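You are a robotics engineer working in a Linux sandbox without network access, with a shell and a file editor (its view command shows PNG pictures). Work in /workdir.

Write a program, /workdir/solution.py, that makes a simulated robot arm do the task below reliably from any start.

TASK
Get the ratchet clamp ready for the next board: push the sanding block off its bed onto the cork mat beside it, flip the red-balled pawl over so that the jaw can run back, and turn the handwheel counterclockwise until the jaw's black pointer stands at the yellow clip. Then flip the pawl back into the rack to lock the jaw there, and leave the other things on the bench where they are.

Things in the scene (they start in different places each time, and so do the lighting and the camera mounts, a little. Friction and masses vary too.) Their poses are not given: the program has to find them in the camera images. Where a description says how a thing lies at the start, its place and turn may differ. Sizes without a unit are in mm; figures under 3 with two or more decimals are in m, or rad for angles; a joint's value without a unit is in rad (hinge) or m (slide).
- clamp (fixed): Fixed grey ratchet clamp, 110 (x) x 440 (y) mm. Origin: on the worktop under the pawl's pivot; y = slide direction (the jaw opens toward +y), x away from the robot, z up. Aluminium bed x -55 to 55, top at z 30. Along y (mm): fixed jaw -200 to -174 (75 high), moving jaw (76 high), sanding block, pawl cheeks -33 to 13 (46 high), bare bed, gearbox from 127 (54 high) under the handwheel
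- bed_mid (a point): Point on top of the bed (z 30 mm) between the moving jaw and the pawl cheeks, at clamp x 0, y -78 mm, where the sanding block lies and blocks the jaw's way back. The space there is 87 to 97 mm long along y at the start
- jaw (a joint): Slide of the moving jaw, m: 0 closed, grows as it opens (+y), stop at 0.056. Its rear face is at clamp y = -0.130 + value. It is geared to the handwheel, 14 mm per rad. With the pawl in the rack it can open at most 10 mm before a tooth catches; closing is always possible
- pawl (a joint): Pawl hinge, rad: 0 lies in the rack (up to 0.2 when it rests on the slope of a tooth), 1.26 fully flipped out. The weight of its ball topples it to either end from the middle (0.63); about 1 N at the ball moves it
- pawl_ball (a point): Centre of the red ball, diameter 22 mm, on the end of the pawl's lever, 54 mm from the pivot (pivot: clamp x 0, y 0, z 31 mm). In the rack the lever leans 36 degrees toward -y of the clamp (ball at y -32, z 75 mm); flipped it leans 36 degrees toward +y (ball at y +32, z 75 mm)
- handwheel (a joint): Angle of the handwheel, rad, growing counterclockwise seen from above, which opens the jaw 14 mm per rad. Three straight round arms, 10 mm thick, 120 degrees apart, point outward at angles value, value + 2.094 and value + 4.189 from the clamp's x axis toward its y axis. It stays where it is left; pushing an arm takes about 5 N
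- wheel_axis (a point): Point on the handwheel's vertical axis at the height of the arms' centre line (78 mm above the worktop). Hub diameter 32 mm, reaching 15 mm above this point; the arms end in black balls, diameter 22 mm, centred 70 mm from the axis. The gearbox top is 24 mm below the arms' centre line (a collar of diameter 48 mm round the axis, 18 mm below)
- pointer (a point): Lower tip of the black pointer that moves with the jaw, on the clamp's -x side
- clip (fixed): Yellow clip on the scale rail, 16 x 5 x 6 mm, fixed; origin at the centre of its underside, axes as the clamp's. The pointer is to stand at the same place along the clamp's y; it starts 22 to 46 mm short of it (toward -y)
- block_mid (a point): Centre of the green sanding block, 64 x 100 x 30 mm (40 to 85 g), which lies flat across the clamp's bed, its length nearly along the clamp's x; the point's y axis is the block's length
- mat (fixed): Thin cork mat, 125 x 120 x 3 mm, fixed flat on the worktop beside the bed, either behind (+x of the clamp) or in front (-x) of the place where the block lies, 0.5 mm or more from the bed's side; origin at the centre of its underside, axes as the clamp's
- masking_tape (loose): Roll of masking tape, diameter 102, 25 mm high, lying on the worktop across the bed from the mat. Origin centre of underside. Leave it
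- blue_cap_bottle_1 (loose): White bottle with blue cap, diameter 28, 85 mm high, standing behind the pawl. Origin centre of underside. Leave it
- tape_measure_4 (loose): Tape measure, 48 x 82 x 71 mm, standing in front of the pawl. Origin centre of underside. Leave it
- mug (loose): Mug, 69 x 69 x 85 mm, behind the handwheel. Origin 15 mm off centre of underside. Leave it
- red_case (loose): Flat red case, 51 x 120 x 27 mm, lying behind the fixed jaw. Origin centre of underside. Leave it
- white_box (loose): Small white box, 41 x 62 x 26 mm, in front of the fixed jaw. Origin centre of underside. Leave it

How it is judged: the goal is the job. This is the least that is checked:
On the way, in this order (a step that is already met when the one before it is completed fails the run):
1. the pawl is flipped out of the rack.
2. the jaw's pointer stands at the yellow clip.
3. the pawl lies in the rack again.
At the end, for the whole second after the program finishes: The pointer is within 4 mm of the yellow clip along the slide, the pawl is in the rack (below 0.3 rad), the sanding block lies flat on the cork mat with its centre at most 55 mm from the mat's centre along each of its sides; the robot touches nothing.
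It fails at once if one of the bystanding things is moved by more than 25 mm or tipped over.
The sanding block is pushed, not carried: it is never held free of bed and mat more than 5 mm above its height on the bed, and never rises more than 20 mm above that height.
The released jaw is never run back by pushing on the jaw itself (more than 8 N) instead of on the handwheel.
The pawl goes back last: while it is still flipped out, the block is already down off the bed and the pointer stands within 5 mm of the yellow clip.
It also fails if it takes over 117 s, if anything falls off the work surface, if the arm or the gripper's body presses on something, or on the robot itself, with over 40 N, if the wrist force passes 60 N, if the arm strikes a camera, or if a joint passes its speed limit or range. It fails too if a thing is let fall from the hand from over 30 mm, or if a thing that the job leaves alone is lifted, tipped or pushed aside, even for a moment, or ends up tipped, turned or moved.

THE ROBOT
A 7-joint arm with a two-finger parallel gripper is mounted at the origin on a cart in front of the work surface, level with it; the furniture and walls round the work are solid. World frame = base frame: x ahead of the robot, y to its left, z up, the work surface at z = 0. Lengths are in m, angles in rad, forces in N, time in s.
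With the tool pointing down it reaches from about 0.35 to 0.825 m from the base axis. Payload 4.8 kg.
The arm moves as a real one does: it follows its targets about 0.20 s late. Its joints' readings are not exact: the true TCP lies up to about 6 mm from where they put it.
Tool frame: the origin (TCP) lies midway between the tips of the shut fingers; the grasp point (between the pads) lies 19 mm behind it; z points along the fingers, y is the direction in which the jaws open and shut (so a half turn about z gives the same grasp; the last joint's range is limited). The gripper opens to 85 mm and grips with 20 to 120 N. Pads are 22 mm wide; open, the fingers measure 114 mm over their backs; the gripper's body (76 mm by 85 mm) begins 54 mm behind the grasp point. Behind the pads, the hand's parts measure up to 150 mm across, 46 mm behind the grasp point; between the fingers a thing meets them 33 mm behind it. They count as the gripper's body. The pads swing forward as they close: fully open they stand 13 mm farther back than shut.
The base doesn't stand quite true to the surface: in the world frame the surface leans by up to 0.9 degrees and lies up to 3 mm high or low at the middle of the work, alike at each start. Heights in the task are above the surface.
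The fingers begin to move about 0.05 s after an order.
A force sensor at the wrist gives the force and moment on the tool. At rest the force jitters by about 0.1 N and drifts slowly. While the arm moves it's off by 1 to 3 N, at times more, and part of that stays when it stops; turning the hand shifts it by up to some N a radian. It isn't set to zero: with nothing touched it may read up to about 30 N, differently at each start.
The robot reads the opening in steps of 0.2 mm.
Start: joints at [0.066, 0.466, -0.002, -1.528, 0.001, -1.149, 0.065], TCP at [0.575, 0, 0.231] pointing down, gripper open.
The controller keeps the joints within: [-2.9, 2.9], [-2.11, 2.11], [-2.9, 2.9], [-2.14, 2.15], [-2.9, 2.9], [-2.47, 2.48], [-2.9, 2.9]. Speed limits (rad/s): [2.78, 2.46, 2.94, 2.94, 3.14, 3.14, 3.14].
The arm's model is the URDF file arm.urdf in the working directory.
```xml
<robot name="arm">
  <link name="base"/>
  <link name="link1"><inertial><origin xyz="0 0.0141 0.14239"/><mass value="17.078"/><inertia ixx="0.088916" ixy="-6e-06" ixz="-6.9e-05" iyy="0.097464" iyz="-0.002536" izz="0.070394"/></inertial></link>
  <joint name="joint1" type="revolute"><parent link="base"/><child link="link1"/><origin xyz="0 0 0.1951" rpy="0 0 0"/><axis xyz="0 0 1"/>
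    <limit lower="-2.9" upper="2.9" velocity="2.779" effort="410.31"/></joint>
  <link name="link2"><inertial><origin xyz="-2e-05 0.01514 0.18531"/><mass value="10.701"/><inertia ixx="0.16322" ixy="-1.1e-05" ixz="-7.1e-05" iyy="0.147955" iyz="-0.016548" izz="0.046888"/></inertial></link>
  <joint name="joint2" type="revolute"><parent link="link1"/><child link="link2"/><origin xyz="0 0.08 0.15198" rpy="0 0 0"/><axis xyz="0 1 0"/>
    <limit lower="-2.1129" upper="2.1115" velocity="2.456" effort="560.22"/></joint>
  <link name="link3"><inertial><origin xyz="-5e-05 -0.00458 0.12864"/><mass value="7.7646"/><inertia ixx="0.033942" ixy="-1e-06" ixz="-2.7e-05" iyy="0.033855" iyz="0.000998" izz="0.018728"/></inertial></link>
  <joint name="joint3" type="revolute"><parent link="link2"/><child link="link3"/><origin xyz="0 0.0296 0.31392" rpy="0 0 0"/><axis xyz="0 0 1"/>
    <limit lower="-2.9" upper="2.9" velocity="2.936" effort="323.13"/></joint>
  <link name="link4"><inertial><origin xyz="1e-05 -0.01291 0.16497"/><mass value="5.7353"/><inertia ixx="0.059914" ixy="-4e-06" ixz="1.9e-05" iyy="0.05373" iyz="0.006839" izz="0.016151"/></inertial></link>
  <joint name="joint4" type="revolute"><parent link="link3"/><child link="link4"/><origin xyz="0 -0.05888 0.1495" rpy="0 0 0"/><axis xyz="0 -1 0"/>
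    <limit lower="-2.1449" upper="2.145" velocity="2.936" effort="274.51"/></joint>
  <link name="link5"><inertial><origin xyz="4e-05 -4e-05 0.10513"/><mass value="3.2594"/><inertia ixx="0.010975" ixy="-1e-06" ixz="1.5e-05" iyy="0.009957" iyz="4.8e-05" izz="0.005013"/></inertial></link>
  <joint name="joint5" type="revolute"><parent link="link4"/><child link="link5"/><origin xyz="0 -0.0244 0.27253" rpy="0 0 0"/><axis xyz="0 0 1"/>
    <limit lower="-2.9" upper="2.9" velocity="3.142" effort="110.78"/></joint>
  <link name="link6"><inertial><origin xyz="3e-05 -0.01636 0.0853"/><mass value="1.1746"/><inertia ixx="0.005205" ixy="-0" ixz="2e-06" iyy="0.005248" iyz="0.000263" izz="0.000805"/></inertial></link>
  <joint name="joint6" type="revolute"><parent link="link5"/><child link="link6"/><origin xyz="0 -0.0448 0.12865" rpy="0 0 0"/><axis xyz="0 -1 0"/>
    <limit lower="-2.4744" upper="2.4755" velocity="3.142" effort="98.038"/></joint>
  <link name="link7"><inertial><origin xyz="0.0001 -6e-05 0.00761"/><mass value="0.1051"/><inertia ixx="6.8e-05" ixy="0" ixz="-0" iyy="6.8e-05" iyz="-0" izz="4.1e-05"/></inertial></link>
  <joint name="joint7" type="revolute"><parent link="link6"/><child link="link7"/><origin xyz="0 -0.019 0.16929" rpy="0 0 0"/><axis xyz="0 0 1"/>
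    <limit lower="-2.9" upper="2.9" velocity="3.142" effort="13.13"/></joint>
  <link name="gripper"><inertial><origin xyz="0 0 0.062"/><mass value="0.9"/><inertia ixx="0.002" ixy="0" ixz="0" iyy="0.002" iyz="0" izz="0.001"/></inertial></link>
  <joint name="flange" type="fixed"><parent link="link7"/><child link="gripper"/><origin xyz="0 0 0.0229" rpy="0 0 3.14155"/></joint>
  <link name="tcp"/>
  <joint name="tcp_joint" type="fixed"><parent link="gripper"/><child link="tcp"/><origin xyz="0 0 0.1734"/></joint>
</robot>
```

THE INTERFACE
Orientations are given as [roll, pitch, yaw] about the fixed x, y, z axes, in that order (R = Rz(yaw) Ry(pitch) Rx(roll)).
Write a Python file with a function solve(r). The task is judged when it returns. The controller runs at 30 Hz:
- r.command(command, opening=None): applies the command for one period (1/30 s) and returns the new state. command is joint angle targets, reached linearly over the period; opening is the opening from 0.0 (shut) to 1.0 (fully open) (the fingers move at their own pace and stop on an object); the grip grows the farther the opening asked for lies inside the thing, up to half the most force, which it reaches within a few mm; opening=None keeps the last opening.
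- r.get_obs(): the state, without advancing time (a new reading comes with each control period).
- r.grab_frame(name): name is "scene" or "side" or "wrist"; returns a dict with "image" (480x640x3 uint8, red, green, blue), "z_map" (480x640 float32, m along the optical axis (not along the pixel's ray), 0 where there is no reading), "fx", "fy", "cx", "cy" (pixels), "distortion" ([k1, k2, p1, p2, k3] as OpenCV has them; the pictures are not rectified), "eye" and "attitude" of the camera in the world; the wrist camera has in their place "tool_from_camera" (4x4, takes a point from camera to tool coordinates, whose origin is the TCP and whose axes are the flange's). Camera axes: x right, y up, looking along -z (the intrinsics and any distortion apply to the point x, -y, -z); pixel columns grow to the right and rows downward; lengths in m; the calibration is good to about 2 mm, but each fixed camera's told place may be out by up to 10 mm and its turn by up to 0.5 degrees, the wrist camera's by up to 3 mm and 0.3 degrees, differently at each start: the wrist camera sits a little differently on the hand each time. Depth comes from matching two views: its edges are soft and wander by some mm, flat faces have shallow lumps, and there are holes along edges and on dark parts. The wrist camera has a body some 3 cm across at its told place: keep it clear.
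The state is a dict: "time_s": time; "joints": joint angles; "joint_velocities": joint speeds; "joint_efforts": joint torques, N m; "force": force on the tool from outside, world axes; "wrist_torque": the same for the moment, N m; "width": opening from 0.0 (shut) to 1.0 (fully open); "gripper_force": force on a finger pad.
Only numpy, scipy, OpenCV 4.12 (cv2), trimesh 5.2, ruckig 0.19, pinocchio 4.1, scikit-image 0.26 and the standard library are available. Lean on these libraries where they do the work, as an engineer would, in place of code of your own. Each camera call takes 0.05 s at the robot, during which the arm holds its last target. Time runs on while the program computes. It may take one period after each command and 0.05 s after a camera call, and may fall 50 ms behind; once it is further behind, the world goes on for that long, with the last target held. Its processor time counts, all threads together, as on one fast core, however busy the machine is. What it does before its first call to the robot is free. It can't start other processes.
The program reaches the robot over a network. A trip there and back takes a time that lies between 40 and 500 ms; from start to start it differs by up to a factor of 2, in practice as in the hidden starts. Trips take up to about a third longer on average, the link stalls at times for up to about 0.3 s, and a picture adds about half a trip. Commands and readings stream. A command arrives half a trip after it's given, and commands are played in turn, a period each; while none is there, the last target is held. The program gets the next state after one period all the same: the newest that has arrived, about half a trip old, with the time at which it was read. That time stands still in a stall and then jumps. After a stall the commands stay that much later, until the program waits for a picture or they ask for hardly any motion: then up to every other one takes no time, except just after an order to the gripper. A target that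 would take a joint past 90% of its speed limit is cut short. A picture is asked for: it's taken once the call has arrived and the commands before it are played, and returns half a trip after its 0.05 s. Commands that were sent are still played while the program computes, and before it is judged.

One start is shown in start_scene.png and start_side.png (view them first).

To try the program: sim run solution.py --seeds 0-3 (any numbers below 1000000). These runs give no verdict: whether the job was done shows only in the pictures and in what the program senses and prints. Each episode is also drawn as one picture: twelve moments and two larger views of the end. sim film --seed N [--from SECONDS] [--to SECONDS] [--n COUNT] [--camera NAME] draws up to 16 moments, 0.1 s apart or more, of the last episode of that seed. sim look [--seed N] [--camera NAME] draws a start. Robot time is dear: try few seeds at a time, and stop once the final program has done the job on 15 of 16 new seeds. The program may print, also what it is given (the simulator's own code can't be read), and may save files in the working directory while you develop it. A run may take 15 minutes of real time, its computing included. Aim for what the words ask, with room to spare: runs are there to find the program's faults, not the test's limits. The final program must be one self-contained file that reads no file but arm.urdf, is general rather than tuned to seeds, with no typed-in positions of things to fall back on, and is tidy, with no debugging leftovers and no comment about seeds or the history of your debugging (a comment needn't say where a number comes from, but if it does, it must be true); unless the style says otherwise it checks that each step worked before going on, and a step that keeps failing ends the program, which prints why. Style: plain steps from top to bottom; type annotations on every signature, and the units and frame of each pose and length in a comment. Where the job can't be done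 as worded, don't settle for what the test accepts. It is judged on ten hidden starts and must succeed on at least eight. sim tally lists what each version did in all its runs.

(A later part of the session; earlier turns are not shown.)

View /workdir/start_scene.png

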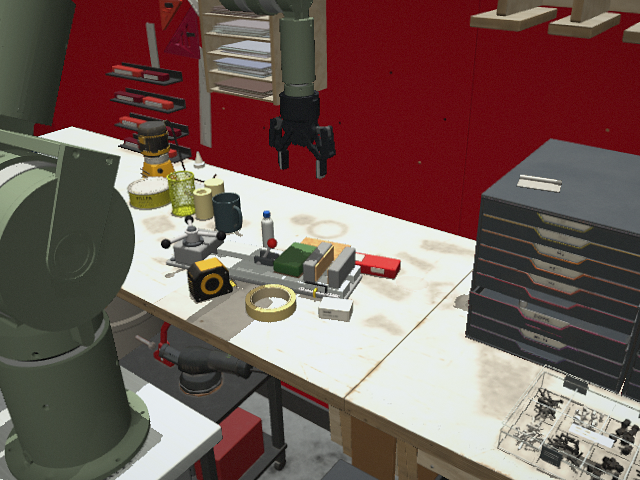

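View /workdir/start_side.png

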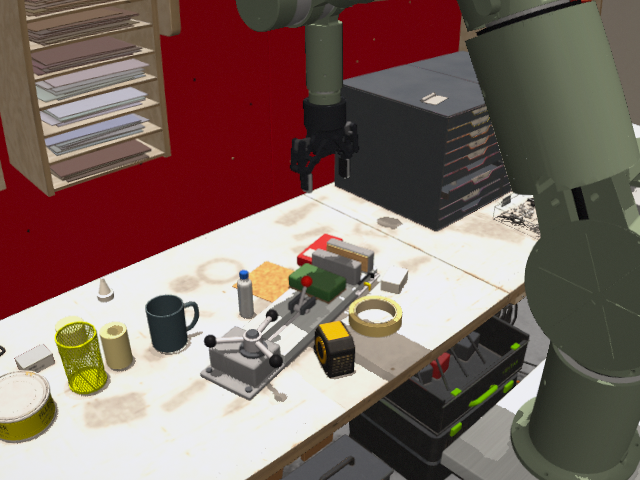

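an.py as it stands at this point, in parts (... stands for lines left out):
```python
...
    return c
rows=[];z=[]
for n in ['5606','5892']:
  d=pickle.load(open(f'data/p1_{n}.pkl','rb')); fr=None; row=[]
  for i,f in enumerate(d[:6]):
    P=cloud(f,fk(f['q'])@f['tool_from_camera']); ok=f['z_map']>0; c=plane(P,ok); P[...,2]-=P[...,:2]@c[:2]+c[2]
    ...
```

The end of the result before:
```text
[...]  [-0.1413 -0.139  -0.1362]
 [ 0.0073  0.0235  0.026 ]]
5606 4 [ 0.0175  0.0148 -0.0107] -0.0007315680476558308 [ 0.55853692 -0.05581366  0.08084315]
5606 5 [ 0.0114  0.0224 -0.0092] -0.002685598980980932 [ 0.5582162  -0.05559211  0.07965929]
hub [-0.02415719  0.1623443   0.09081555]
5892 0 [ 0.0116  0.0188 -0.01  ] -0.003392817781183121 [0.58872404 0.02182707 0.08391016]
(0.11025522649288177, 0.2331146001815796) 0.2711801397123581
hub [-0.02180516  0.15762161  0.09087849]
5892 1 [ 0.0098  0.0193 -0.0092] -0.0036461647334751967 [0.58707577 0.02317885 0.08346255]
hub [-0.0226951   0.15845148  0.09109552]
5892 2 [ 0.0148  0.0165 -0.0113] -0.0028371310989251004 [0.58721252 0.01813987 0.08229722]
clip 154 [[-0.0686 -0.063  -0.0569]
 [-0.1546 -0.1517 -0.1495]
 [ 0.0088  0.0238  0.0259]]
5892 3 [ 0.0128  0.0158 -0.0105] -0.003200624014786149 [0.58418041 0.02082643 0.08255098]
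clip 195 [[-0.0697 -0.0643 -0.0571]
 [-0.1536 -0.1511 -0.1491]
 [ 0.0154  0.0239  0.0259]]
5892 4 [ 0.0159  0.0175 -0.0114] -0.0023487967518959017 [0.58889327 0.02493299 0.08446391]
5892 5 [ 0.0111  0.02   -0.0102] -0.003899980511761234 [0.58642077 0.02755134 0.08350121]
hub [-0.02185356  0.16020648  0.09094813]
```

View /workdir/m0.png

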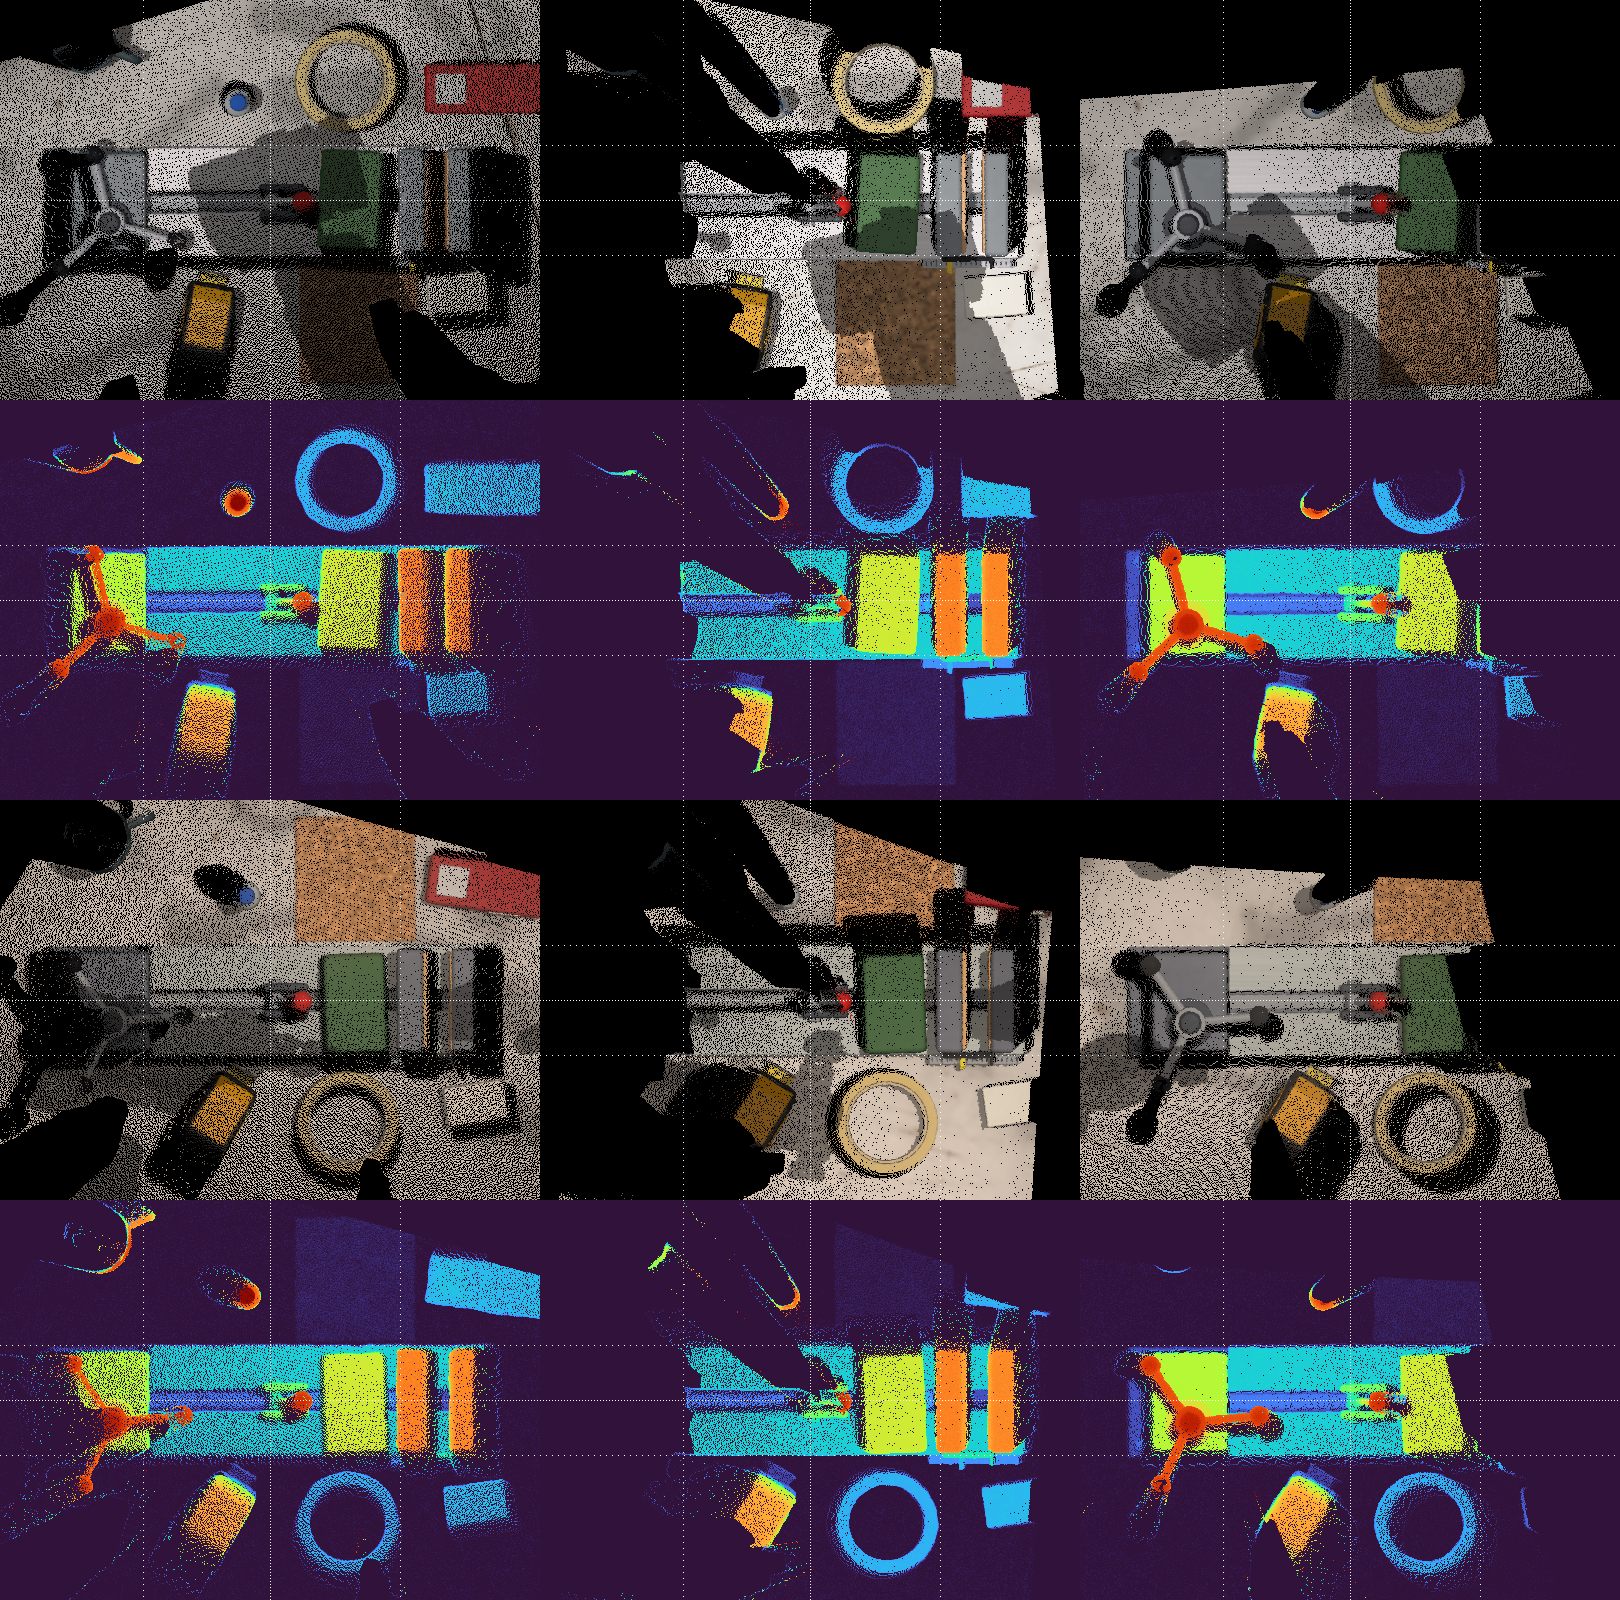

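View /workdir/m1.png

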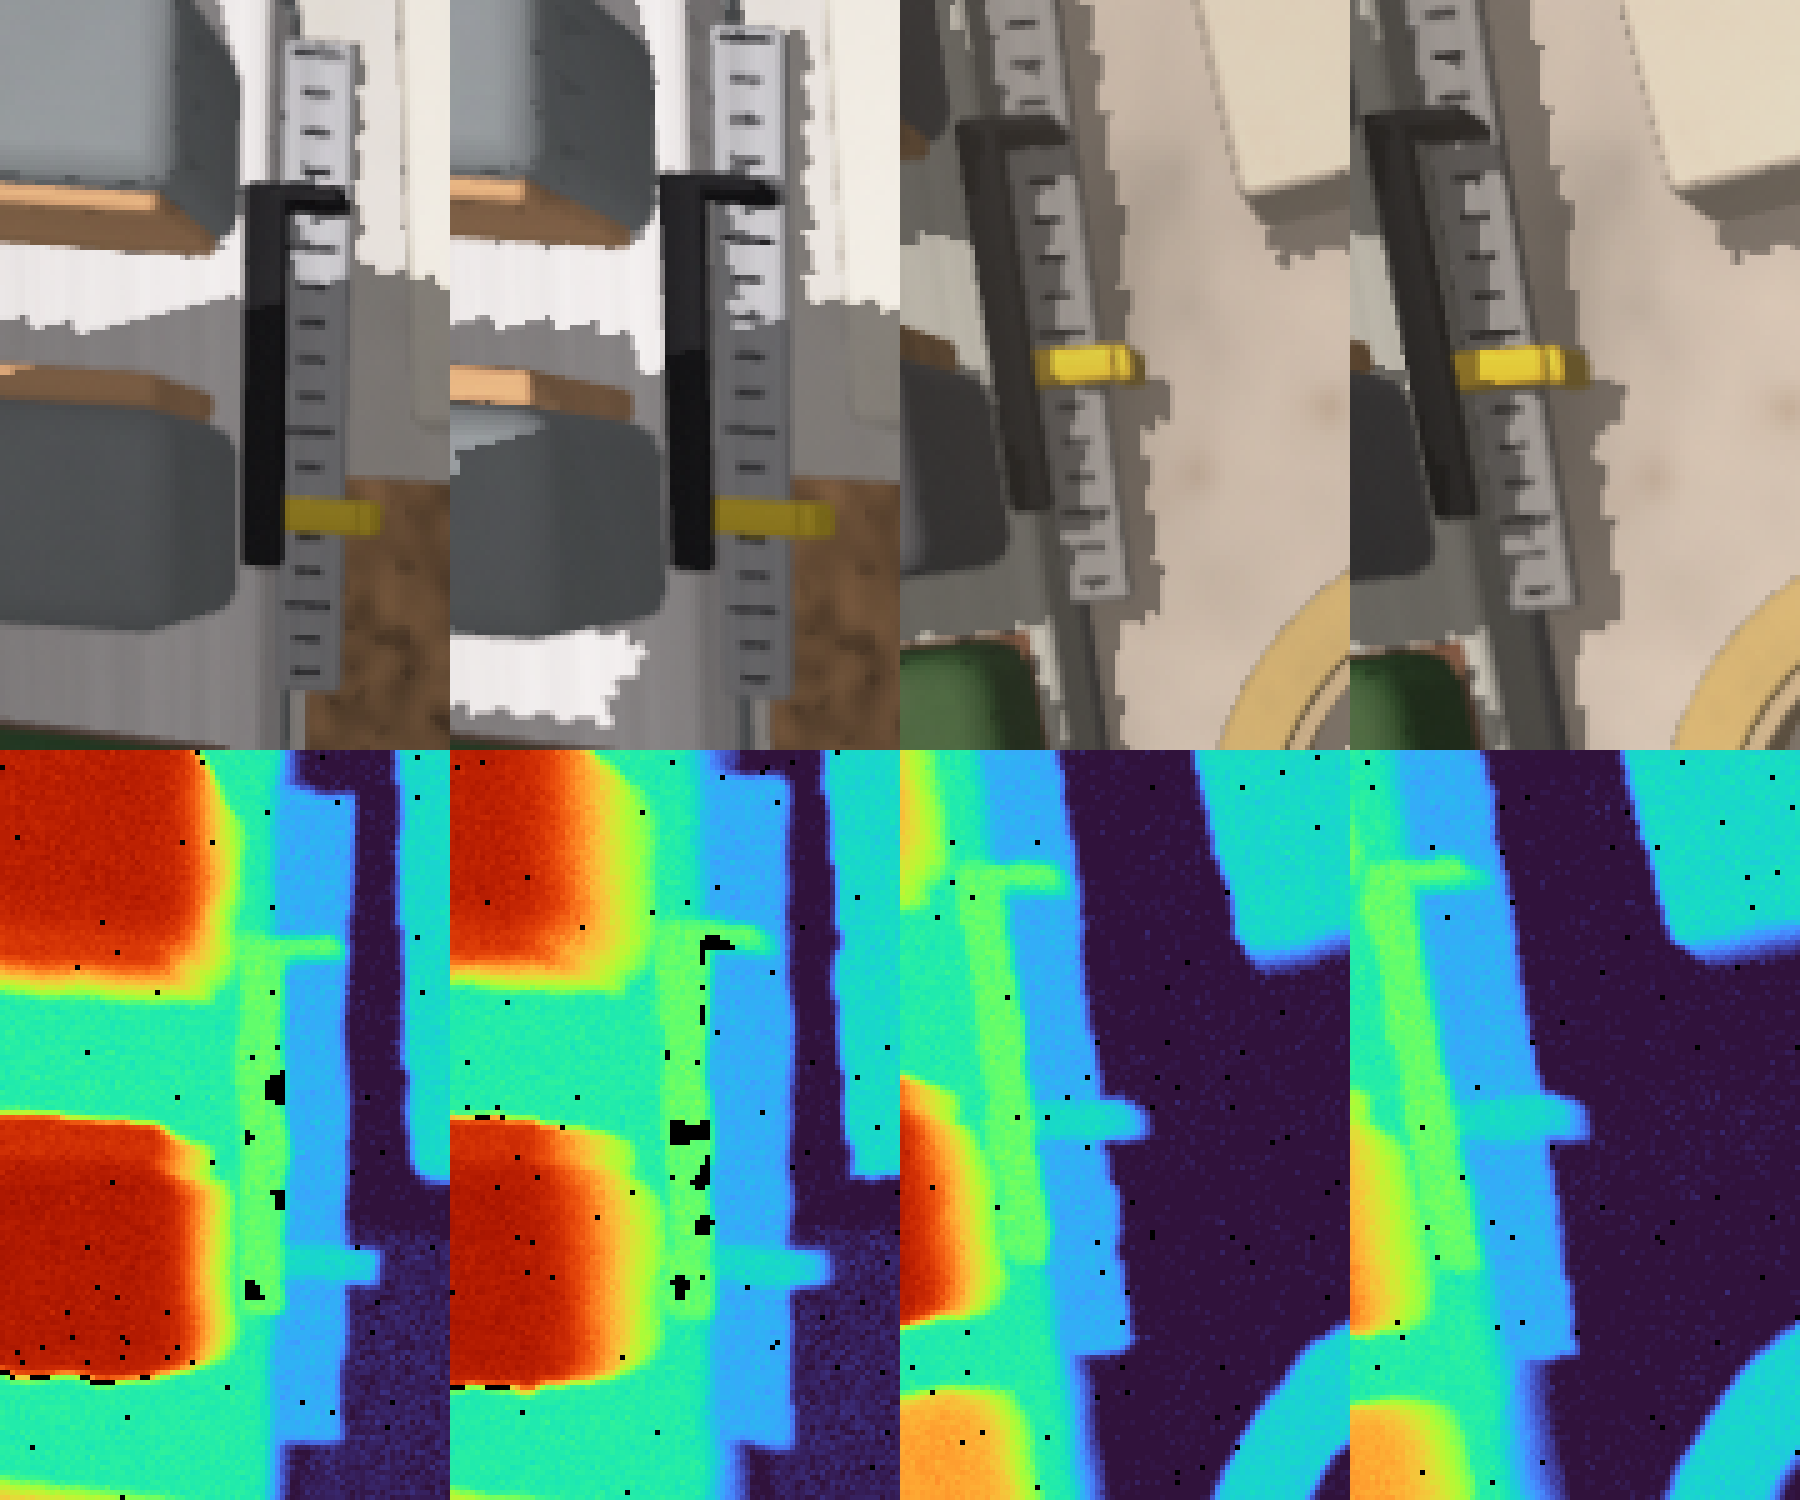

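```bash
cd /workdir; cat > solution.py <<'E'
"""Get the ratchet clamp ready: block onto the mat, pawl out, jaw to the clip, pawl back in.

Units are m, rad, N and s throughout. Frames:
  world  the robot's base frame.
  clamp  origin under the pawl's pivot, y along the slide (the jaw opens toward +y), x away
         from the robot; z is the height above the worktop.
The hand always points down; its "yaw" is the direction of the tool's x axis (the side the
wrist camera is on). The fingers open at right angles to that direction.
All measuring is done with the wrist camera, so that most of the arm's own error cancels.
"""
from dataclasses import dataclass, replace
from typing import Any, Callable

import cv2
import numpy as np
import pinocchio as pin
from scipy import ndimage

Array = np.ndarray

# The clamp and the things on it (m, clamp frame).
BED_TOP = 0.030
BED_HALF_WIDTH = 0.055
BED_MID_Y = -0.078
GEARBOX_TOP = 0.054
GEARBOX_Y = 0.127            # its edge toward the pawl
BALL_RADIUS = 0.011
BALL_REST_Y = 0.032          # the pawl's ball rests at -this in the rack, at +this flipped out
WHEEL_ARM_RADIUS = 0.005
JAW_PER_RAD = 0.014          # jaw travel per rad of the handwheel
CLIP_TOP = 0.025
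POINTER_HEIGHT = 0.035       # middle of the pointer's blade
BLOCK_THICKNESS = 0.030
MAT_LENGTH = 0.125           # along x
MAT_THICKNESS = 0.003

# The robot.
PERIOD = 1 / 30              # s
FULL_OPENING = 0.085         # m
PAD_HALF_WIDTH = 0.011       # m, along tool x
FINGER_THICKNESS = 0.014     # m, along tool y
FREE_JOINTS = [0, 1, 3, 4, 5, 6]   # the third joint stays put, which keeps the elbow up

# How the job is done.
TRAVEL_HEIGHT = 0.135        # m, fingertips above the worktop; clears everything round the clamp
BLOCK_PUSH_HEIGHT = 0.037    # m, fingertips above the worktop
PAWL_PUSH_HEIGHT = 0.067     # m
WHEEL_PUSH_HEIGHT = 0.066    # m
WHEEL_PUSH_RADIUS = 0.039    # m from the wheel's axis: between the hub and an arm's ball
WHEEL_FINGER_GAP = 0.028     # m between the pads while they straddle an arm
ACROSS = -np.pi / 2          # hand yaw (clamp frame) at which the fingers open along clamp x
TRAVEL_SPEED = 0.16          # m/s, mean over a move
WORK_SPEED = 0.045           # m/s, mean over a move near or against something
TRAVEL_TURN_RATE = 1.0       # rad/s, mean over a move
WHEEL_TURN_RATE = 0.55       # rad/s, mean over a move
MAX_PUSH_FORCE = 25.0        # N; a stroke that meets more is given up
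POINTER_AIM = 0.0015         # m from the clip: near enough to stop turning
POINTER_LIMIT = 0.003        # m from the clip: near enough once the jaw is locked
ATTEMPTS = 3


class StepFailed(Exception):
    """A step of the job cannot be completed; the message says why."""


class Blocked(Exception):
    """The hand met too much force and has backed off."""


def direction(angle: float) -> Array:
    """Horizontal unit vector (x, y) at `angle` (rad) from the x axis."""
    return np.array([np.cos(angle), np.sin(angle)])


@dataclass(frozen=True)
class Frame:
    """A frame lying on the worktop."""
    origin: Array   # (x, y), m, world
    yaw: float      # rad, world
    worktop: Array  # (a, b, c): the worktop is at world z = a x + b y + c, m

    def axes(self) -> Array:
        """This frame's x and y axes as the rows of a 2x2 matrix, world."""
        return np.array([direction(self.yaw), direction(self.yaw + np.pi / 2)])

    def from_world(self, points: Array) -> Array:
        """Points (..., 3), m: world -> this frame."""
        height = points[..., 2] - points[..., :2] @ self.worktop[:2] - self.worktop[2]
        return np.concatenate([(points[..., :2] - self.origin) @ self.axes().T, height[..., None]], axis=-1)

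    def to_world(self, point: Array) -> Array:
        """One point (3,), m: this frame -> world."""
        xy = self.origin + np.asarray(point[:2]) @ self.axes()
        return np.append(xy, point[2] + xy @ self.worktop[:2] + self.worktop[2])


@dataclass(frozen=True)
class View:
    """A wrist camera picture. Everything in it is given in `frame`, in m."""
    frame: Frame    # with the worktop as this picture shows it
    hsv: Array      # (rows, columns, 3), OpenCV's 8-bit hue, saturation and value
    eye: Array      # (3,), the camera's place
    rays: Array     # (rows, columns, 3), each pixel's direction, 1 m long along the optical axis
    points: Array   # (rows, columns, 3), NaN where there is no depth

    def coloured(self, hue_from: int, hue_to: int, min_saturation: int) -> Array:
        """Mask of the pixels whose hue lies in a range, which may wrap round through red."""
        hue, saturation, value = np.moveaxis(self.hsv.astype(int), -1, 0)
        in_range = (hue - hue_from) % 180 <= (hue_to - hue_from) % 180
        return in_range & (saturation >= min_saturation) & (value >= 20)

    def at_height(self, height: float) -> Array:
        """(x, y) at which each pixel's ray reaches `height` (m). Sharper than the depth map."""
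        return self.eye[:2] + self.rays[..., :2] * (height - self.eye[2]) / self.rays[..., 2:]


# ---------------------------------------------------------------- the robot

class Arm:
    """Moves the downward-pointing hand and takes pictures with the camera on it."""

    def __init__(self, robot: Any) -> None:
        self.robot = robot
        self.model = pin.buildModelFromUrdf("arm.urdf")
        self.data = self.model.createData()
        self.tcp = self.model.getFrameId("tcp")
        self.state = robot.get_obs()
        self.joints = np.array(self.state["joints"])          # last target, rad
        start = self.tool_pose(self.joints)
        self.position = start[:3, 3]                          # last TCP target, m, world
        self.yaw = float(np.arctan2(start[1, 0], start[0, 0]))  # last yaw target, rad, world
        self.opening = 1.0                                    # share of FULL_OPENING
        self.camera_rays: Array | None = None                 # per pixel, camera frame
        self.camera_offset = np.zeros(2)                      # (x, y), m, tool frame

    def tool_pose(self, joints: Array) -> Array:
        """4x4 pose of the tool (m, world) at `joints` (rad)."""
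        pin.framesForwardKinematics(self.model, self.data, joints)
        return self.data.oMf[self.tcp].homogeneous.copy()

    def joints_for(self, position: Array, yaw: float) -> Array:
        """Joints (rad) near the last target that put the TCP at `position` (m) and `yaw` (rad), world."""
        rotation = pin.rpy.rpyToMatrix(np.pi, 0.0, yaw)
        joints = self.joints.copy()
        for _ in range(20):
            pose = self.tool_pose(joints)
            error = np.append(position - pose[:3, 3], pin.log3(rotation @ pose[:3, :3].T))
            if np.linalg.norm(error) < 1e-5:
                if np.all((joints > self.model.lowerPositionLimit + 0.02)
                          & (joints < self.model.upperPositionLimit - 0.02)):
                    return joints
                break
            jacobian = pin.computeFrameJacobian(self.model, self.data, joints, self.tcp, pin.LOCAL_WORLD_ALIGNED)
            joints[FREE_JOINTS] += np.linalg.solve(jacobian[:, FREE_JOINTS], error)
        raise StepFailed(f"the arm cannot reach {np.round(position, 3)}")

    def send(self, position: Array, yaw: float) -> None:
        """Command a TCP position (m) and yaw (rad), world, for one period."""
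        self.joints = self.joints_for(position, yaw)
        self.position, self.yaw = position, yaw
        self.state = self.robot.command(self.joints, self.opening)

    def follow(self, path: Callable[[float], tuple[Array, float]], duration: float, guarded: bool) -> None:
        """Run smoothly along path(0..1) -> (position in m, yaw in rad), world, in `duration` s.

        A guarded move that meets too much force retraces its last second and raises Blocked.
        """
        force_before = np.array(self.state["force"])
        sent = []
        for t in np.linspace(0, 1, int(duration / PERIOD) + 2)[1:]:
            sent.append(path(t * t * (3 - 2 * t)))
            self.send(*sent[-1])
            force = np.linalg.norm(self.state["force"] - force_before)
            if guarded and force > MAX_PUSH_FORCE:
                for target in sent[::-1][:30]:
                    self.send(*target)
                raise Blocked(f"the hand met {force:.0f} N")

    def move(self, frame: Frame, point: Array, yaw: float, speed: float = TRAVEL_SPEED,
             guarded: bool = False) -> None:
        """Move the TCP in a straight line to `point` (m) and `yaw` (rad) in `frame`, at `speed` m/s."""
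        start, start_yaw = self.position, self.yaw
        shift, turn = frame.to_world(point) - start, frame.yaw + yaw - start_yaw
        duration = max(0.6, np.linalg.norm(shift) / speed, abs(turn) / TRAVEL_TURN_RATE)
        self.follow(lambda s: (start + s * shift, start_yaw + s * turn), duration, guarded)

    def stroke(self, frame: Frame, point: Array, yaw: float) -> None:
        """A slow, guarded move to `point` (m) and `yaw` (rad) in `frame`."""
        self.move(frame, point, yaw, WORK_SPEED, guarded=True)

    def lift(self, frame: Frame) -> None:
        """Rise straight up to the travel height, if the hand is below it."""
        x, y, height = frame.from_world(self.position)
        if height < TRAVEL_HEIGHT - 0.005:
            self.move(frame, np.array([x, y, TRAVEL_HEIGHT]), self.yaw - frame.yaw, TRAVEL_SPEED / 2)

    def settle(self) -> None:
        """Hold the target until the readings show the arm and the fingers at rest there (2 s at most)."""
        for _ in range(int(2 / PERIOD)):
            self.state = self.robot.command(self.joints, self.opening)
            if (np.abs(self.state["joints"] - self.joints).max() < 0.002
                    and np.abs(self.state["joint_velocities"]).max() < 0.012
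                    and abs(self.state["width"] - self.opening) < 0.04):
                return

    def look(self, frame: Frame) -> View:
        """Take a picture from where the hand is, and express it in `frame`."""
        self.settle()
        shot = self.robot.grab_frame("wrist")
        self.state = self.robot.get_obs()
        if self.camera_rays is None:
            self.camera_rays = pixel_rays(shot)
            self.camera_offset = shot["tool_from_camera"][:2, 3]
        camera = self.tool_pose(np.array(self.state["joints"])) @ shot["tool_from_camera"]
        return make_view(shot, self.camera_rays, camera, frame)

    def look_from(self, frame: Frame, camera_xy: tuple[float, float], tcp_height: float = TRAVEL_HEIGHT,
                  yaw: float = ACROSS) -> View:
        """Take a picture from above `camera_xy` (m), the TCP at `tcp_height` (m) and `yaw` (rad), in `frame`."""
        offset = self.camera_offset[0] * direction(yaw) + self.camera_offset[1] * direction(yaw - np.pi / 2)
        self.lift(frame)
        self.move(frame, np.append(camera_xy - offset, tcp_height), yaw)
        return self.look(frame)


# ---------------------------------------------------------------- seeing

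def pixel_rays(shot: dict[str, Any]) -> Array:
    """Each pixel's direction in the camera frame, 1 m long along the optical axis."""
    rows, columns = shot["z_map"].shape
    matrix = np.array([[shot["fx"], 0, shot["cx"]], [0, shot["fy"], shot["cy"]], [0, 0, 1]])
    pixels = np.dstack(np.meshgrid(np.arange(columns), np.arange(rows))).astype(float)
    flat = cv2.undistortPoints(pixels.reshape(-1, 1, 2), matrix, np.asarray(shot["distortion"]))
    flat = flat.reshape(rows, columns, 2)
    return np.dstack([flat[..., 0], -flat[..., 1], -np.ones((rows, columns))])


def fit_plane(points: Array) -> tuple[Array, Array]:
    """The plane z = a x + b y + c that most of `points` (n x 3, m) lie on: (a, b, c) and their mask."""
    design = np.column_stack([points[:, :2], np.ones(len(points))])
    on_plane = np.ones(len(points), bool)
    for tolerance in (0.008, 0.005, 0.003, 0.002, 0.0015, 0.0015):
        plane = np.linalg.lstsq(design[on_plane], points[on_plane, 2], rcond=None)[0]
        on_plane = np.abs(design @ plane - points[:, 2]) < tolerance
    return plane, on_plane


def make_view(shot: dict[str, Any], camera_rays: Array, camera: Array, frame: Frame) -> View:
    """Express a picture taken from `camera` (4x4, m, world) in `frame`, measuring the worktop anew."""
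    depth = np.where(shot["z_map"] > 0, shot["z_map"], np.nan)[..., None]
    ray_ends = camera[:3, 3] + camera_rays @ camera[:3, :3].T
    sample = camera[:3, 3] + (ray_ends[::4, ::4] - camera[:3, 3]) * depth[::4, ::4]
    near_worktop = sample[np.abs(sample[..., 2]) < 0.018]
    if len(near_worktop) < 500:
        raise StepFailed("the worktop is not in view")
    frame = replace(frame, worktop=fit_plane(near_worktop)[0])
    eye = frame.from_world(camera[:3, 3])
    rays = frame.from_world(ray_ends) - eye
    return View(frame, cv2.cvtColor(shot["image"], cv2.COLOR_RGB2HSV), eye, rays, eye + rays * depth)


def between(values: Array, low: float, high: float) -> Array:
    """Mask of the values within low..high; false for NaN."""
    return (values > low) & (values < high)


def blobs(mask: Array, min_pixels: int) -> list[Array]:
    """Masks of the connected parts of `mask` that have at least `min_pixels`, largest first."""
    labels, _ = ndimage.label(mask)
    sizes = np.bincount(labels.ravel())[1:]
    return [labels == index + 1 for index in np.argsort(-sizes) if sizes[index] >= min_pixels]


def find_ball(view: View) -> Array:
    """Centre of the pawl's red ball (m, the view's frame)."""
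    for blob in blobs(ndimage.binary_opening(view.coloured(170, 7, 120), iterations=2), 100):
        surface = view.points[blob & np.isfinite(view.points[..., 2])]
        if len(surface) < 30:
            continue
        ray = view.rays[blob].mean(axis=0)
        distance = np.percentile(np.linalg.norm(surface - view.eye, axis=1), 10) + BALL_RADIUS
        centre = view.eye + distance * ray / np.linalg.norm(ray)
        size = np.ptp(view.at_height(centre[2])[blob], axis=0)
        if 0.065 < centre[2] < 0.095 and np.all(between(size, 0.012, 0.036)):
            return centre
    raise StepFailed("the pawl's red ball is not to be seen")


def find_bed(view: View) -> Frame:
    """The clamp frame from the bed's outline; along the slide it is only placed roughly, by the ball."""
    ball = find_ball(view)[:2]
    level = np.abs(view.points[..., 2] - BED_TOP) < 0.003
    level = ndimage.binary_opening(ndimage.binary_closing(level), iterations=2)
    parts = [view.points[blob, :2] for blob in blobs(level, 600)]
    parts = [part[np.isfinite(part[:, 0])] for part in parts]
    strips = [part for part in parts if np.linalg.norm(part - ball, axis=1).min() < 0.05]
    if not strips:
        raise StepFailed("the clamp's bed is not to be seen")
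    centre, size, degrees = cv2.minAreaRect(np.vstack(strips).astype(np.float32))
    if abs(min(size) - 2 * BED_HALF_WIDTH) > 0.015 or max(size) < 0.14:
        raise StepFailed(f"what looks like the clamp's bed measures {np.round(size, 3)} m")
    yaw = np.radians(degrees) + (np.pi / 2 if size[0] > size[1] else 0)
    yaw = (yaw + np.pi / 2) % np.pi - np.pi / 2
    slide = direction(yaw + np.pi / 2)
    origin = centre + slide * ((ball - centre) @ slide + BALL_REST_Y)
    return Frame(view.frame.to_world(np.append(origin, 0))[:2], view.frame.yaw + yaw, view.frame.worktop)


def find_clamp(view: View) -> Frame:
    """The clamp frame from the bed's outline and the gearbox's edge."""
    rough = find_bed(view)
    top = view.points[ndimage.binary_opening(np.abs(view.points[..., 2] - GEARBOX_TOP) < 0.003)]
    world_xy = view.frame.origin + top[:, :2] @ view.frame.axes()
    x, y = ((world_xy - rough.origin) @ rough.axes().T).T
    on_gearbox = (np.abs(x) < 0.045) & between(y, GEARBOX_Y - 0.02, GEARBOX_Y + 0.05)
    if on_gearbox.sum() < 300:
        raise StepFailed("the gearbox is not to be seen")
    shift = np.percentile(y[on_gearbox], 1) - GEARBOX_Y
    return replace(rough, origin=rough.origin + shift * rough.axes()[1])


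def find_mat(view: View) -> Array:
    """Centre (x, y) of the cork mat (m, clamp frame)."""
    xy = view.at_height(MAT_THICKNESS)
    cork = (view.coloured(5, 22, 85) & (view.points[..., 2] < 0.008)
            & between(np.abs(xy[..., 0]), BED_HALF_WIDTH, 0.22) & (np.abs(xy[..., 1] - BED_MID_Y) < 0.1))
    found = blobs(ndimage.binary_opening(ndimage.binary_closing(cork), iterations=3), 4000)
    if not found:
        raise StepFailed("the cork mat is not to be seen")
    x, y = xy[found[0]].T
    far_edge = np.percentile(np.abs(x), 99.5)   # the bed hides the near one
    return np.array([np.sign(x.mean()) * (far_edge - MAT_LENGTH / 2), np.percentile(y, [1, 99]).mean()])


@dataclass(frozen=True)
class Block:
    """The top face of the sanding block, clamp frame."""
    centre: Array                 # (x, y, z), m
    x_range: tuple[float, float]  # m
    tilt: float                   # rad from level


def find_block(view: View) -> Block:
    """The green sanding block, on the bed or beside it."""
    x, y, z = np.moveaxis(view.points, -1, 0)
    green = view.coloured(36, 85, 60) & (np.abs(x) < 0.25) & (np.abs(y - BED_MID_Y) < 0.1) & (z > 0.01)
    found = blobs(green, 2000)
    if not found:
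        raise StepFailed("the sanding block is not to be seen")
    inner = ndimage.binary_erosion(ndimage.binary_fill_holes(found[0]), iterations=12) & found[0]
    plane, _ = fit_plane(view.points[inner])
    points = view.points[found[0]]
    top = points[np.abs(points[:, :2] @ plane[:2] + plane[2] - points[:, 2]) < 0.004]
    centre = np.array(cv2.minAreaRect(top[:, :2].astype(np.float32))[0])
    return Block(np.append(centre, centre @ plane[:2] + plane[2]), (top[:, 0].min(), top[:, 0].max()),
                 float(np.arctan(np.linalg.norm(plane[:2]))))


def find_wheel(view: View) -> tuple[Array, float]:
    """The handwheel's axis (x, y in m) and the direction of one of its arms (rad), clamp frame."""
    x, y, z = np.moveaxis(view.points, -1, 0)
    high = view.points[between(z, 0.087, 0.1) & (np.abs(x) < 0.05) & between(y, GEARBOX_Y, 0.2), :2]
    if len(high) < 150:
        raise StepFailed("the handwheel's hub is not to be seen")
    axis = np.median(high, axis=0)
    for _ in range(3):
        axis = high[np.linalg.norm(high - axis, axis=1) < 0.022].mean(axis=0)
    spokes = view.points[between(z, 0.074, 0.092), :2] - axis
    spokes = spokes[between(np.linalg.norm(spokes, axis=1), 0.025, 0.058)]
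    threefold = np.exp(3j * np.arctan2(spokes[:, 1], spokes[:, 0])).sum() / max(len(spokes), 1)
    if abs(threefold) < 0.7:
        raise StepFailed("the handwheel's three arms are not to be seen")
    return axis, float(np.angle(threefold) / 3)


def find_clip(view: View) -> float:
    """Place of the yellow clip along the slide (m, clamp y)."""
    x, y = np.moveaxis(view.at_height(CLIP_TOP), -1, 0)
    yellow = view.coloured(20, 36, 130) & between(x, -0.08, -0.05) & between(y, -0.185, -0.115)
    for blob in blobs(yellow, 15):
        if np.sum(view.points[blob, 2] > 0.015) > blob.sum() / 3:
            outer_end = blob & (x < x[blob].min() + 0.005)   # the pointer never covers this end
            return float(y[outer_end].mean())
    raise StepFailed("the yellow clip is not to be seen")


def find_pointer(view: View) -> float:
    """Place of the pointer along the slide (m, clamp y).

    The pointer is a black bar along the jaw's side, with a blade that sticks out over the scale.
    """
    x, y = np.moveaxis(view.at_height(POINTER_HEIGHT), -1, 0)
    brightness = view.hsv[..., 2].astype(float)
    region = between(x, -0.075, -0.045) & between(y, -0.2, -0.112)
    not_low = ~(view.points[..., 2] < BED_TOP)   # black parts may have no depth
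    found = blobs(region & not_low & (brightness < 0.7 * np.percentile(brightness[region], 70)), 150)
    if not found:
        raise StepFailed("the pointer is not to be seen")
    outer_x = np.sort(x[found[0]])[5]
    blade_y = y[found[0] & (x < outer_x + 0.004)]
    if np.ptp(np.percentile(blade_y, [10, 90])) > 0.007:
        raise StepFailed("the pointer's blade cannot be made out")
    window = between(x, outer_x, outer_x + 0.005) & (np.abs(y - np.median(blade_y)) < 0.005)
    darkest, surround = np.percentile(brightness[window], [5, 75])
    return float(np.median(y[window & (brightness <= darkest + 0.3 * (surround - darkest))]))


# ---------------------------------------------------------------- the steps

def locate_clamp(arm: Arm) -> Frame:
    """Find the clamp roughly from the start pose, then closely from above its middle."""
    rough = find_bed(arm.look(Frame(np.zeros(2), 0.0, np.zeros(3))))
    return find_clamp(arm.look_from(rough, (0.01, 0.04), tcp_height=0.2, yaw=0.0))


def lies_on_mat(block: Block, mat: Array) -> bool:
    """Whether the block lies flat and well inside the mat, whose centre (x, y in m, clamp frame) is `mat`."""
    return bool(block.tilt < 0.04 and abs(block.centre[2] - MAT_THICKNESS - BLOCK_THICKNESS) < 0.004
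                and np.abs(block.centre[:2] - mat).max() < 0.045)


def push_block(arm: Arm, clamp: Frame, block: Block, side: float, overrun: float) -> None:
    """Push the block toward `side` (+1 or -1 along clamp x) until the TCP is `overrun` (m) past the bed."""
    rear_x = block.x_range[0] if side > 0 else block.x_range[1]
    start = np.array([rear_x - side * (FINGER_THICKNESS + 0.012), block.centre[1]])
    end = np.array([side * (BED_HALF_WIDTH + overrun), BED_MID_Y])
    start[1] = np.clip(start[1], BED_MID_Y - 0.01, BED_MID_Y + 0.01)   # clear of the jaw and the pawl
    arm.move(clamp, np.append(start, TRAVEL_HEIGHT), ACROSS)
    arm.settle()
    arm.stroke(clamp, np.append(start, BLOCK_PUSH_HEIGHT), ACROSS)
    arm.stroke(clamp, np.append(end, BLOCK_PUSH_HEIGHT), ACROSS)
    arm.stroke(clamp, np.append(end - [side * 0.008, 0], BLOCK_PUSH_HEIGHT + 0.004), ACROSS)


def clear_bed(arm: Arm, clamp: Frame) -> None:
    """Push the sanding block off the bed until it lies flat on the mat."""
    arm.opening = 0.0
    view = arm.look_from(clamp, (0.0, BED_MID_Y - 0.03), tcp_height=0.16)
    mat, block = find_mat(view), find_block(view)
    for attempt in range(ATTEMPTS):
        try:
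            push_block(arm, view.frame, block, np.sign(mat[0]), overrun=0.012 + 0.008 * attempt)
        except Blocked as reason:
            print(f"pushing the block: {reason}")
        view = arm.look_from(clamp, (mat[0] / 2, BED_MID_Y - 0.03))
        block = find_block(view)
        print(f"block {np.round(1000 * (block.centre[:2] - mat))} mm from the mat's centre, "
              f"top {1000 * block.centre[2]:.0f} mm high, tilt {np.degrees(block.tilt):.1f} deg")
        if lies_on_mat(block, mat):
            return
    raise StepFailed("the block does not come to lie flat on the mat")


def push_ball(arm: Arm, clamp: Frame, ball: Array, toward: float) -> None:
    """Push the pawl's ball (centre in m, clamp frame) over the top, `toward` +1 or -1 along clamp y.

    The fingers come down beside the ball and step in behind it, since the handwheel can leave
    little room there.
    """
    reach = BALL_RADIUS + PAD_HALF_WIDTH
    behind = np.array([ball[0], ball[1] - toward * (reach + 0.004)])
    beside = behind + [0.03, 0]
    end = np.array([ball[0], toward * (BALL_REST_Y / 2 - reach)])
    arm.move(clamp, np.append(beside, TRAVEL_HEIGHT), ACROSS)
    arm.settle()
    for point in (beside, behind, end):
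        arm.stroke(clamp, np.append(point, PAWL_PUSH_HEIGHT), ACROSS)


def flip_pawl(arm: Arm, clamp: Frame, out: bool) -> None:
    """Flip the pawl out of the rack, or back into it."""
    toward = 1.0 if out else -1.0
    min_lean = 0.026 if out else 0.019   # m of the ball from the pivot; in the rack it may rest on a tooth
    arm.opening = 0.0
    for attempt in range(ATTEMPTS + 1):
        view = arm.look_from(clamp, (0.0, -0.04))
        ball = find_ball(view)
        if toward * ball[1] > min_lean:
            print(f"pawl {'out' if out else 'in'}: ball at y {1000 * ball[1]:.0f} mm")
            return
        if attempt < ATTEMPTS:
            try:
                push_ball(arm, view.frame, ball, toward)
            except Blocked as reason:
                print(f"pushing the pawl: {reason}")
    raise StepFailed(f"the pawl does not flip {'out of' if out else 'into'} the rack")


def pointer_shortfall(arm: Arm, clamp: Frame) -> float:
    """How far the pointer stands short of the clip (m along clamp y)."""
    view = arm.look_from(clamp, (-0.072, -0.155))
    shortfall = find_clip(view) - find_pointer(view)
    print(f"pointer {1000 * shortfall:.1f} mm short of the clip")
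    return shortfall


def turn_wheel(arm: Arm, clamp: Frame, turn: float) -> None:
    """Straddle one arm of the handwheel and lead it round by `turn` (rad, counterclockwise)."""
    arm.opening = WHEEL_FINGER_GAP / FULL_OPENING
    view = arm.look_from(clamp, (-0.02, GEARBOX_Y))
    clamp = view.frame
    axis, angle = find_wheel(view)

    # Three arms and two ways round for the hand give a choice every 60 degrees:
    # take the one that leaves the last joint room for the longest turn.
    axis_x, axis_y, _ = clamp.to_world(np.append(axis, 0))
    best_yaw = np.arctan2(axis_y, axis_x) - clamp.yaw - np.pi / 2
    sixths = round((best_yaw - angle) / (np.pi / 3))
    yaw = angle + sixths * np.pi / 3
    angle = yaw + sixths * np.pi

    def tcp_at(turned: float, lead: float, height: float = WHEEL_PUSH_HEIGHT) -> Array:
        """TCP (m, clamp frame) `lead` m ahead of the arm once that has `turned` (rad)."""
        outward, ahead = direction(angle + turned), direction(angle + turned + np.pi / 2)
        return np.append(axis + WHEEL_PUSH_RADIUS * outward + lead * ahead, height)

    touching = np.sign(turn) * (WHEEL_FINGER_GAP / 2 - WHEEL_ARM_RADIUS)   # lead with one pad on the arm
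    arm.move(clamp, tcp_at(0, 0, TRAVEL_HEIGHT), yaw)
    arm.settle()
    arm.stroke(clamp, tcp_at(0, 0), yaw)
    arm.follow(lambda s: (clamp.to_world(tcp_at(s * turn, touching * min(1.0, 4 * s))), clamp.yaw + yaw + s * turn),
               max(1.2, abs(turn) / WHEEL_TURN_RATE), guarded=True)
    arm.settle()
    arm.stroke(clamp, tcp_at(turn, 0), yaw + turn)


def run_jaw_to_clip(arm: Arm, clamp: Frame) -> None:
    """Turn the handwheel until the pointer stands at the clip."""
    shortfall = pointer_shortfall(arm, clamp)
    for _ in range(ATTEMPTS):
        try:
            turn_wheel(arm, clamp, shortfall / JAW_PER_RAD)
        except Blocked as reason:
            print(f"turning the handwheel: {reason}")
        shortfall = pointer_shortfall(arm, clamp)
        if abs(shortfall) < POINTER_AIM:
            return
    if abs(shortfall) > POINTER_LIMIT:
        raise StepFailed("the pointer does not come to stand at the clip")


def solve(r: Any) -> None:
    """Do the job on the robot `r`; stop and say why if a step keeps failing."""
    arm = Arm(r)
    try:
        clamp = locate_clamp(arm)
        clear_bed(arm, clamp)
        flip_pawl(arm, clamp, out=True)
        run_jaw_to_clip(arm, clamp)
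        flip_pawl(arm, clamp, out=False)
        if abs(pointer_shortfall(arm, clamp)) > POINTER_LIMIT:
            raise StepFailed("the jaw moved off the clip while it was being locked")
        print("done: the block is on the mat and the jaw is locked at the clip")
    except StepFailed as reason:
        print(f"stopped: {reason}")
E
cat > off.py <<'E'
from solution import *
import pickle,time
from base import fk
for n in ['5606','5892']:
  d=pickle.load(open(f'data/p1_{n}.pkl','rb')); rays=pixel_rays(d[0])
  V=lambda i,fr: make_view(d[i],rays,fk(d[i]['q'])@d[i]['tool_from_camera'],fr)
  t=time.time(); v=V(0,Frame(np.zeros(2),0.,np.zeros(3))); print(time.time()-t); r=find_bed(v); print(r,time.time()-t)
  c=find_clamp(V(1,r)); print(c)
  for i in range(6):
    v=V(i,c)
    for fn in (find_ball,find_mat,find_block,find_wheel,find_clip,find_pointer):
      try: print(' ',i,fn.__name__,fn(v))
      except StepFailed as e: print(' ',i,fn.__name__,'--',e)
E
python off.py
```

```text
0.07326436042785645
Frame(origin=array([ 0.56732561, -0.03003921]), yaw=np.float64(-0.29112891404224683), worktop=array([ 0.01131004,  0.02168063, -0.00855671])) 0.15131640434265137
Frame(origin=array([ 0.56629223, -0.02851057]), yaw=np.float64(-0.28934453304387), worktop=array([ 0.01149462,  0.02182996, -0.00796686]))
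  0 find_ball [ 0.00115248 -0.0331698   0.0738778 ]
  0 find_mat [-0.11509175 -0.08658957]
  0 find_block Block(centre=array([ 0.00369446, -0.0792257 ,  0.05681866]), x_range=(np.float64(-0.04561453654636835), np.float64(0.05326293115468271)), tilt=0.0017644240810852916)
  0 find_wheel (array([-0.01839256,  0.16055464]), 0.24139474851069878)
  0 find_clip -0.1400953623138161
  0 find_pointer -- the pointer's blade cannot be made out
  1 find_ball [ 0.00017466 -0.03246981  0.07376663]
  1 find_mat [-0.11670152 -0.08725245]
  1 find_block Block(centre=array([ 0.00157113, -0.07931398,  0.05691171]), x_range=(np.float64(-0.04756664961820978), np.float64(0.05134018725107989)), tilt=0.003659126401498508)
  1 find_wheel (array([-0.02007613,  0.1606681 ]), 0.23695396885122935)
  1 find_clip -0.13958764517580682
  1 find_pointer -- the pointer is not to be seen
  2 find_ball [-0.00049808 -0.03036124  0.07374892]
  2 find_mat [-0.11792941 -0.08534792]
  2 find_block Block(centre=array([ 0.00018789, -0.07697885,  0.05656197]), x_range=(np.float64(-0.050759898984349565), np.float64(0.050762491113864855)), tilt=0.0015130459829576658)
  2 find_wheel -- the handwheel's hub is not to be seen
  2 find_clip -0.13900076054056634
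  2 find_pointer -0.17967564361164312
  3 find_ball [-0.00150844 -0.02870131  0.07387491]
  3 find_mat [-0.11904029 -0.08541861]
  3 find_block Block(centre=array([-0.0005348 , -0.07705007,  0.05647794]), x_range=(np.float64(-0.051625991125019866), np.float64(0.049949909174344526)), tilt=0.0013209746848084657)
  3 find_wheel -- the handwheel's hub is not to be seen
  3 find_clip -0.13897309152972573
  3 find_pointer -0.1792336582746039
  4 find_ball [ 0.00065562 -0.02781621  0.07355021]
  4 find_mat [-0.11529966 -0.08319795]
  4 find_block Block(centre=array([ 0.00222326, -0.07531041,  0.05648588]), x_range=(np.float64(-0.04778121398664355), np.float64(0.052292775901786034)), tilt=0.0036141050876960473)
  4 find_wheel -- the handwheel's hub is not to be seen
  4 find_clip -0.13489025183299477
  4 find_pointer -- the pointer's blade cannot be made out
  5 find_ball [-0.00030888 -0.03273328  0.07366562]
  5 find_mat [-0.11661713 -0.08556355]
  5 find_block Block(centre=array([ 0.00145724, -0.07518052,  0.05648288]), x_range=(np.float64(-0.047830256022922485), np.float64(0.05105330558382479)), tilt=0.008302034675020227)
  5 find_wheel (array([-0.02066899,  0.1625345 ]), 0.23438187003562153)
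  5 find_clip -0.13472271463359717
  5 find_pointer -- the pointer's blade cannot be made out
0.03952908515930176
Frame(origin=array([0.57982641, 0.05399703]), yaw=np.float64(0.27524690321020673), worktop=array([ 0.01181717,  0.01883036, -0.01013511])) 0.10778427124023438
Frame(origin=array([0.58019402, 0.0499153 ]), yaw=np.float64(0.26879233283423654), worktop=array([ 0.00961685,  0.01929212, -0.00913515]))
  0 find_ball [-0.0004634  -0.02797558  0.07709575]
  0 find_mat [ 0.12002553 -0.08173726]
  0 find_block Block(centre=array([-0.00188033, -0.08160996,  0.05688639]), x_range=(np.float64(-0.051386817808948375), np.float64(0.047922637111854766)), tilt=0.0021432182177670294)
  0 find_wheel (array([-0.02133474,  0.15955658]), 0.6172441588358838)
  0 find_clip -- the yellow clip is not to be seen
  0 find_pointer -- the pointer's blade cannot be made out
  1 find_ball [-0.00060029 -0.02780085  0.07668837]
  1 find_mat [ 0.06465471 -0.08089601]
  1 find_block Block(centre=array([-0.00264041, -0.08086931,  0.05692739]), x_range=(np.float64(-0.051957301019506685), np.float64(0.046240081698569455)), tilt=0.005684717676328764)
  1 find_wheel (array([-0.0221866,  0.1610784]), 0.616077391724401)
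  1 find_clip -0.14788547471997285
  1 find_pointer -- the pointer's blade cannot be made out
  2 find_ball [ 0.00111777 -0.02942607  0.07736406]
  2 find_mat [ 0.1074559  -0.08043934]
  2 find_block Block(centre=array([-0.00194629, -0.08121915,  0.05645119]), x_range=(np.float64(-0.05210492715193574), np.float64(0.04828804785585285)), tilt=0.00335357506975323)
  2 find_wheel -- the handwheel's hub is not to be seen
  2 find_clip -0.1487560832769094
  2 find_pointer -0.1774138160489636
  3 find_ball [ 7.44062578e-05 -2.62450967e-02  7.73970203e-02]
  3 find_mat [ 0.07302871 -0.07044407]
  3 find_block Block(centre=array([-0.00300436, -0.08036145,  0.05664262]), x_range=(np.float64(-0.05336278272453736), np.float64(0.04805658573239857)), tilt=0.0010881347312221169)
  3 find_wheel -- the handwheel's hub is not to be seen
  3 find_clip -0.14814441741536175
  3 find_pointer -0.17681749280387699
  4 find_ball [ 0.0025037  -0.02576666  0.07695535]
  4 find_mat [ 0.12324282 -0.0790421 ]
  4 find_block Block(centre=array([ 0.00016358, -0.07897758,  0.0566153 ]), x_range=(np.float64(-0.049291140504703644), np.float64(0.05007064879170617)), tilt=0.003493705702651731)
  4 find_wheel -- the handwheel's hub is not to be seen
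  4 find_clip -- the yellow clip is not to be seen
  4 find_pointer -0.12968385089998422
  5 find_ball [-0.00089845 -0.02772802  0.0771225 ]
  5 find_mat [ 0.05881771 -0.0761511 ]
  5 find_block Block(centre=array([-0.00371388, -0.07444574,  0.05657085]), x_range=(np.float64(-0.051744438336954385), np.float64(0.04633496366606051)), tilt=0.0019850306175390542)
  5 find_wheel (array([-0.02126336,  0.16263235]), 0.6173147140075544)
  5 find_clip -0.14263344084681803
  5 find_pointer -- the pointer's blade cannot be made out
```

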